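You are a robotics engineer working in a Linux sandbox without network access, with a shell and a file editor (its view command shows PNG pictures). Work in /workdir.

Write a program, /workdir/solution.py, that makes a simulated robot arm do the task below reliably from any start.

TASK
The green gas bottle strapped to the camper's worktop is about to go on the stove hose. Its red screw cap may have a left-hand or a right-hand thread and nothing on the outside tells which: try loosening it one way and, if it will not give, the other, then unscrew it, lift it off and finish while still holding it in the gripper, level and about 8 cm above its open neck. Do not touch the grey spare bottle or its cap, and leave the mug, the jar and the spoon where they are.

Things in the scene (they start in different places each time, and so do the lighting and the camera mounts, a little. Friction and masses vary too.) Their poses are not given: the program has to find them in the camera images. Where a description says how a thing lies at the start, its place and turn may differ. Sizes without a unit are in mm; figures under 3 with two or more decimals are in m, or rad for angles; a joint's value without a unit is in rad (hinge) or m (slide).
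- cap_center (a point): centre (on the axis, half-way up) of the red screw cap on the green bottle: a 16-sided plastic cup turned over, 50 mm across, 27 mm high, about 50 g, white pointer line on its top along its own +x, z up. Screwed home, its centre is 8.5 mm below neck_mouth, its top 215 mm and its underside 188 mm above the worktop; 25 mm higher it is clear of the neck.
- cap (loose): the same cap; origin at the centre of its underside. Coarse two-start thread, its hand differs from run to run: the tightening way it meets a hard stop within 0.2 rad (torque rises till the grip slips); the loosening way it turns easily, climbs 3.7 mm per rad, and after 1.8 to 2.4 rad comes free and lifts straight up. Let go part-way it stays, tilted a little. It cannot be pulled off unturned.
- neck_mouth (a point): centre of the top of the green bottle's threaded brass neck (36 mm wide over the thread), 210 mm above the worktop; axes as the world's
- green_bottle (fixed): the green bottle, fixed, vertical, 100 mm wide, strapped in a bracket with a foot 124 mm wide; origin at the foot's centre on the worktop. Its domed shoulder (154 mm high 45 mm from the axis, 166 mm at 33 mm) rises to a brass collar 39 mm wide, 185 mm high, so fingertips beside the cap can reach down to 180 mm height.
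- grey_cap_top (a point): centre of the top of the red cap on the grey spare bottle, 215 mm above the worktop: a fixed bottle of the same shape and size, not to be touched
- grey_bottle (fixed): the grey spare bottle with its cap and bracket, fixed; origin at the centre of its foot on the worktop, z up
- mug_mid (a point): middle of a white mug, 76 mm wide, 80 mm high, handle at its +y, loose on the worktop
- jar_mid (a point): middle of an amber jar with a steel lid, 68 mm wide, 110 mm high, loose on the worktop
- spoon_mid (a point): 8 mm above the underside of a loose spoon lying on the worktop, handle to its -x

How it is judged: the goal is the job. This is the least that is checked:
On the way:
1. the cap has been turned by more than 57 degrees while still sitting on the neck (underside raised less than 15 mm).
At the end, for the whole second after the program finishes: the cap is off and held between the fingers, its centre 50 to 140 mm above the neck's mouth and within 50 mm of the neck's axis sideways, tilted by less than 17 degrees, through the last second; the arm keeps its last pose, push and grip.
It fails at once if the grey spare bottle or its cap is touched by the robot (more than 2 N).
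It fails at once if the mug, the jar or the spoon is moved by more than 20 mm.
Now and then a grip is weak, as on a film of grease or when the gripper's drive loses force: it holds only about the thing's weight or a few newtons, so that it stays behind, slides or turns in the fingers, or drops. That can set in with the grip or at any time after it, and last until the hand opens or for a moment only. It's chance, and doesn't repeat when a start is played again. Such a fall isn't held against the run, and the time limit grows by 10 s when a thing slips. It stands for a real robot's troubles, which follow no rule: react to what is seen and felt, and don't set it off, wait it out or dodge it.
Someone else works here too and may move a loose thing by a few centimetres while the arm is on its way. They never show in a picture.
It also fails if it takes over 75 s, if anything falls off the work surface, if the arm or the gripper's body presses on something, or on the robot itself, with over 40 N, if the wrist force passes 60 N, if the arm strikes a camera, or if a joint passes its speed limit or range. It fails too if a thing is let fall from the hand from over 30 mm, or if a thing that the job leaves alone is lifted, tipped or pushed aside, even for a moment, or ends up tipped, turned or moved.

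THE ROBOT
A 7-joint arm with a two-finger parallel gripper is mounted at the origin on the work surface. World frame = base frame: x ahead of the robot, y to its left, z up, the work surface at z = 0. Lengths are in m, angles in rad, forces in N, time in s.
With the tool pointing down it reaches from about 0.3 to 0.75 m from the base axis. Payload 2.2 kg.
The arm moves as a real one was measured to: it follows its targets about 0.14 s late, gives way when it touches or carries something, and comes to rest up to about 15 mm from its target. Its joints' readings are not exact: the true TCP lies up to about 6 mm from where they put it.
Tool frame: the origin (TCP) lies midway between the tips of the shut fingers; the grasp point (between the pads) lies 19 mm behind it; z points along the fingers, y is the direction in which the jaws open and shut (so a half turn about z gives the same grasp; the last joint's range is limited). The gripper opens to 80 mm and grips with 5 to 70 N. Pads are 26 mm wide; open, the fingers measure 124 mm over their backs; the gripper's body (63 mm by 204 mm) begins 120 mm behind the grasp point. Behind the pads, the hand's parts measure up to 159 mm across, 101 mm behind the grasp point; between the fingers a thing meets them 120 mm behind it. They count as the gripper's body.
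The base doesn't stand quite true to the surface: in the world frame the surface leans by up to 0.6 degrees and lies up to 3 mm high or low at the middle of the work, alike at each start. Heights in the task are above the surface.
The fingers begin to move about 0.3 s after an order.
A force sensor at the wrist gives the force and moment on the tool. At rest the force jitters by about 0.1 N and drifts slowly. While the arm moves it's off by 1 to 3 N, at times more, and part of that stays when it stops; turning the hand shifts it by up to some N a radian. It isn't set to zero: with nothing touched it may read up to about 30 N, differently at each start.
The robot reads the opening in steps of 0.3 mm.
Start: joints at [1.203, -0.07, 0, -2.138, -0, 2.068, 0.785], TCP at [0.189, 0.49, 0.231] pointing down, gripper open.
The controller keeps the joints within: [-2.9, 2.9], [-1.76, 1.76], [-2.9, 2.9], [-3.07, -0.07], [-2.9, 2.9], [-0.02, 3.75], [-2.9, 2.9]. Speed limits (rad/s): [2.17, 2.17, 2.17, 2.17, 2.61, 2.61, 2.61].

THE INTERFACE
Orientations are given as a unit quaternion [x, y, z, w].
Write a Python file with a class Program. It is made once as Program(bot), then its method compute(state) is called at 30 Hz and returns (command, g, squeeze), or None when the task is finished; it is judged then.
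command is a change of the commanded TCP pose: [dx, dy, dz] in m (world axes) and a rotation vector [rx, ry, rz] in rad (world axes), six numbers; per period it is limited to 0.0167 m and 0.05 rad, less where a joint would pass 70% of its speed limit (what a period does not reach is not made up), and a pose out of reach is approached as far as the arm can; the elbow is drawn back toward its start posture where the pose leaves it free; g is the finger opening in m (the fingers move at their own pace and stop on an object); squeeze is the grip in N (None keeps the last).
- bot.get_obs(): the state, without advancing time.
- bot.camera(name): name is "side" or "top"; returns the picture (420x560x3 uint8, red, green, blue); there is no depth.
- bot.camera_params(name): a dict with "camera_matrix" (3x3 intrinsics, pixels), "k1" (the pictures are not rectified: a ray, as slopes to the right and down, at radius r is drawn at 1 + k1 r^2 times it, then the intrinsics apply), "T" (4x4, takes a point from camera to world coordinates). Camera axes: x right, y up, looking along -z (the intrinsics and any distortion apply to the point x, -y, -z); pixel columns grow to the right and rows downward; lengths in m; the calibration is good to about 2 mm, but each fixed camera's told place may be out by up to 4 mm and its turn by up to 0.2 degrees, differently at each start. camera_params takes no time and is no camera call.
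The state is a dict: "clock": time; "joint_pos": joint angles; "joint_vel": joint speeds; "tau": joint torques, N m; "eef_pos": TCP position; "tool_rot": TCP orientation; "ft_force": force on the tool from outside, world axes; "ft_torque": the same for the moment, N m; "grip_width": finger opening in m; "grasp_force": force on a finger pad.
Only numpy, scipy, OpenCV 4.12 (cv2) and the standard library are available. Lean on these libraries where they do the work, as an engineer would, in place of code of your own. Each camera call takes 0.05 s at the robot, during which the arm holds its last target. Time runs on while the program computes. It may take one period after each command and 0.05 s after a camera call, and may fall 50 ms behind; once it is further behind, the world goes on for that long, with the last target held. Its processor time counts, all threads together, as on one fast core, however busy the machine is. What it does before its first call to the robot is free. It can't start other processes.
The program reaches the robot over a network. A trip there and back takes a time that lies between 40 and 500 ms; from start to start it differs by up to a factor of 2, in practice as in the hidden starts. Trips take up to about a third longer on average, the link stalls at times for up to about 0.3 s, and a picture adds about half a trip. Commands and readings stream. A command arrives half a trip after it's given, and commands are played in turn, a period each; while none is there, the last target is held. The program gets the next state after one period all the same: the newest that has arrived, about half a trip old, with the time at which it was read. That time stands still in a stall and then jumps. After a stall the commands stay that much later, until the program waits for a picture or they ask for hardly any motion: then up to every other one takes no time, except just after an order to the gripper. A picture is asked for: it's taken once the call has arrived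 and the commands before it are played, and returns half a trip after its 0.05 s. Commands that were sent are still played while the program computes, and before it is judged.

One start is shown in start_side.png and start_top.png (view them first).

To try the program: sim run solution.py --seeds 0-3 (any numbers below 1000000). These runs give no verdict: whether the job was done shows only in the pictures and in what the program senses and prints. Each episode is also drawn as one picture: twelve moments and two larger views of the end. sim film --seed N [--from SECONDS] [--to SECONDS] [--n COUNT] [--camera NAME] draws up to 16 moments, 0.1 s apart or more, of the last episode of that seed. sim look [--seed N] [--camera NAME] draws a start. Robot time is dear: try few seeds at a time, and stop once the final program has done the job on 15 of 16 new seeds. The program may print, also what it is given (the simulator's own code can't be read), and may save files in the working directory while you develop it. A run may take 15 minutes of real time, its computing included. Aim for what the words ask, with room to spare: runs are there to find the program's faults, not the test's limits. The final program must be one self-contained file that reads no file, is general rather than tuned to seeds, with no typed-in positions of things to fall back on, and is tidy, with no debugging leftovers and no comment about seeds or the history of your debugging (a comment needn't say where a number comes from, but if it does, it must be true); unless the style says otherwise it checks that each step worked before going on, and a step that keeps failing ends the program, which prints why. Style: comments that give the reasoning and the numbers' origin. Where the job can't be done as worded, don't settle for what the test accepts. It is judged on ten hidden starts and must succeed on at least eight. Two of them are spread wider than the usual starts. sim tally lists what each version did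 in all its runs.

View /workdir/start_side.png

View /workdir/start_top.png

```bash
cd /workdir; ls -la; sim --help; sim run --help; sim look --help; sim film --help; python3 -c "import cv2,scipy,numpy;print(cv2.__version__,scipy.__version__,numpy.__version__)"; nproc
```

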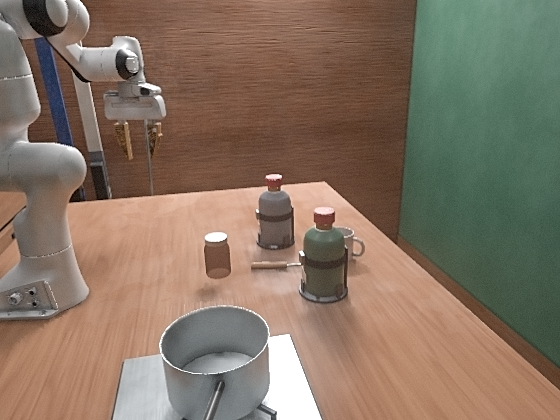

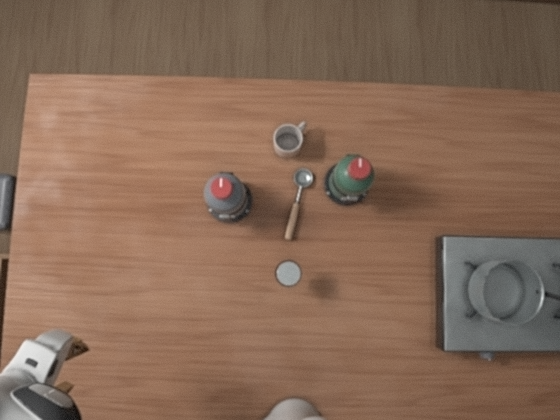

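```text
total 648
drwxr-xr-x  3 agent agent   4096 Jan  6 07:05 .
drwxr-xr-x 23 root  root    4096 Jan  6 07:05 ..
drwxr-xr-x  2 agent agent   4096 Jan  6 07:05 pics
-rw-r--r--  1 agent agent 339909 Jan  1  1970 start_side.png
-rw-r--r--  1 agent agent 307215 Jan  1  1970 start_top.png
usage: sim [-h] {run,look,film,tally} ...

positional arguments:
  {run,look,film,tally}

options:
  -h, --help            show this help message and exit
usage: sim run [-h] [--seeds SEEDS] [--film] program

positional arguments:
  program

options:
  -h, --help     show this help message and exit
  --seeds SEEDS
  --film
usage: sim look [-h] [--seed SEED] [--camera CAMERA]

options:
  -h, --help       show this help message and exit
  --seed SEED
  --camera CAMERA
usage: sim film [-h] [--seed SEED] [--from START] [--to STOP] [--n N]
                [--camera CAMERA]

options:
  -h, --help       show this help message and exit
  --seed SEED
  --from START
  --to STOP
  --n N
  --camera CAMERA
4.12.0 1.16.1 2.3.5
4
```

```bash
cd /workdir; for s in 1 2 3; do sim look --seed $s; done; ls pics; sim tally
```

```text
picture: /workdir/pics/look_1.png
picture: /workdir/pics/look_2.png
picture: /workdir/pics/look_3.png
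look_1.png
look_2.png
look_3.png
no runs yet
```

View /workdir/pics/look_1.png

View /workdir/pics/look_2.png

View /workdir/pics/look_3.png

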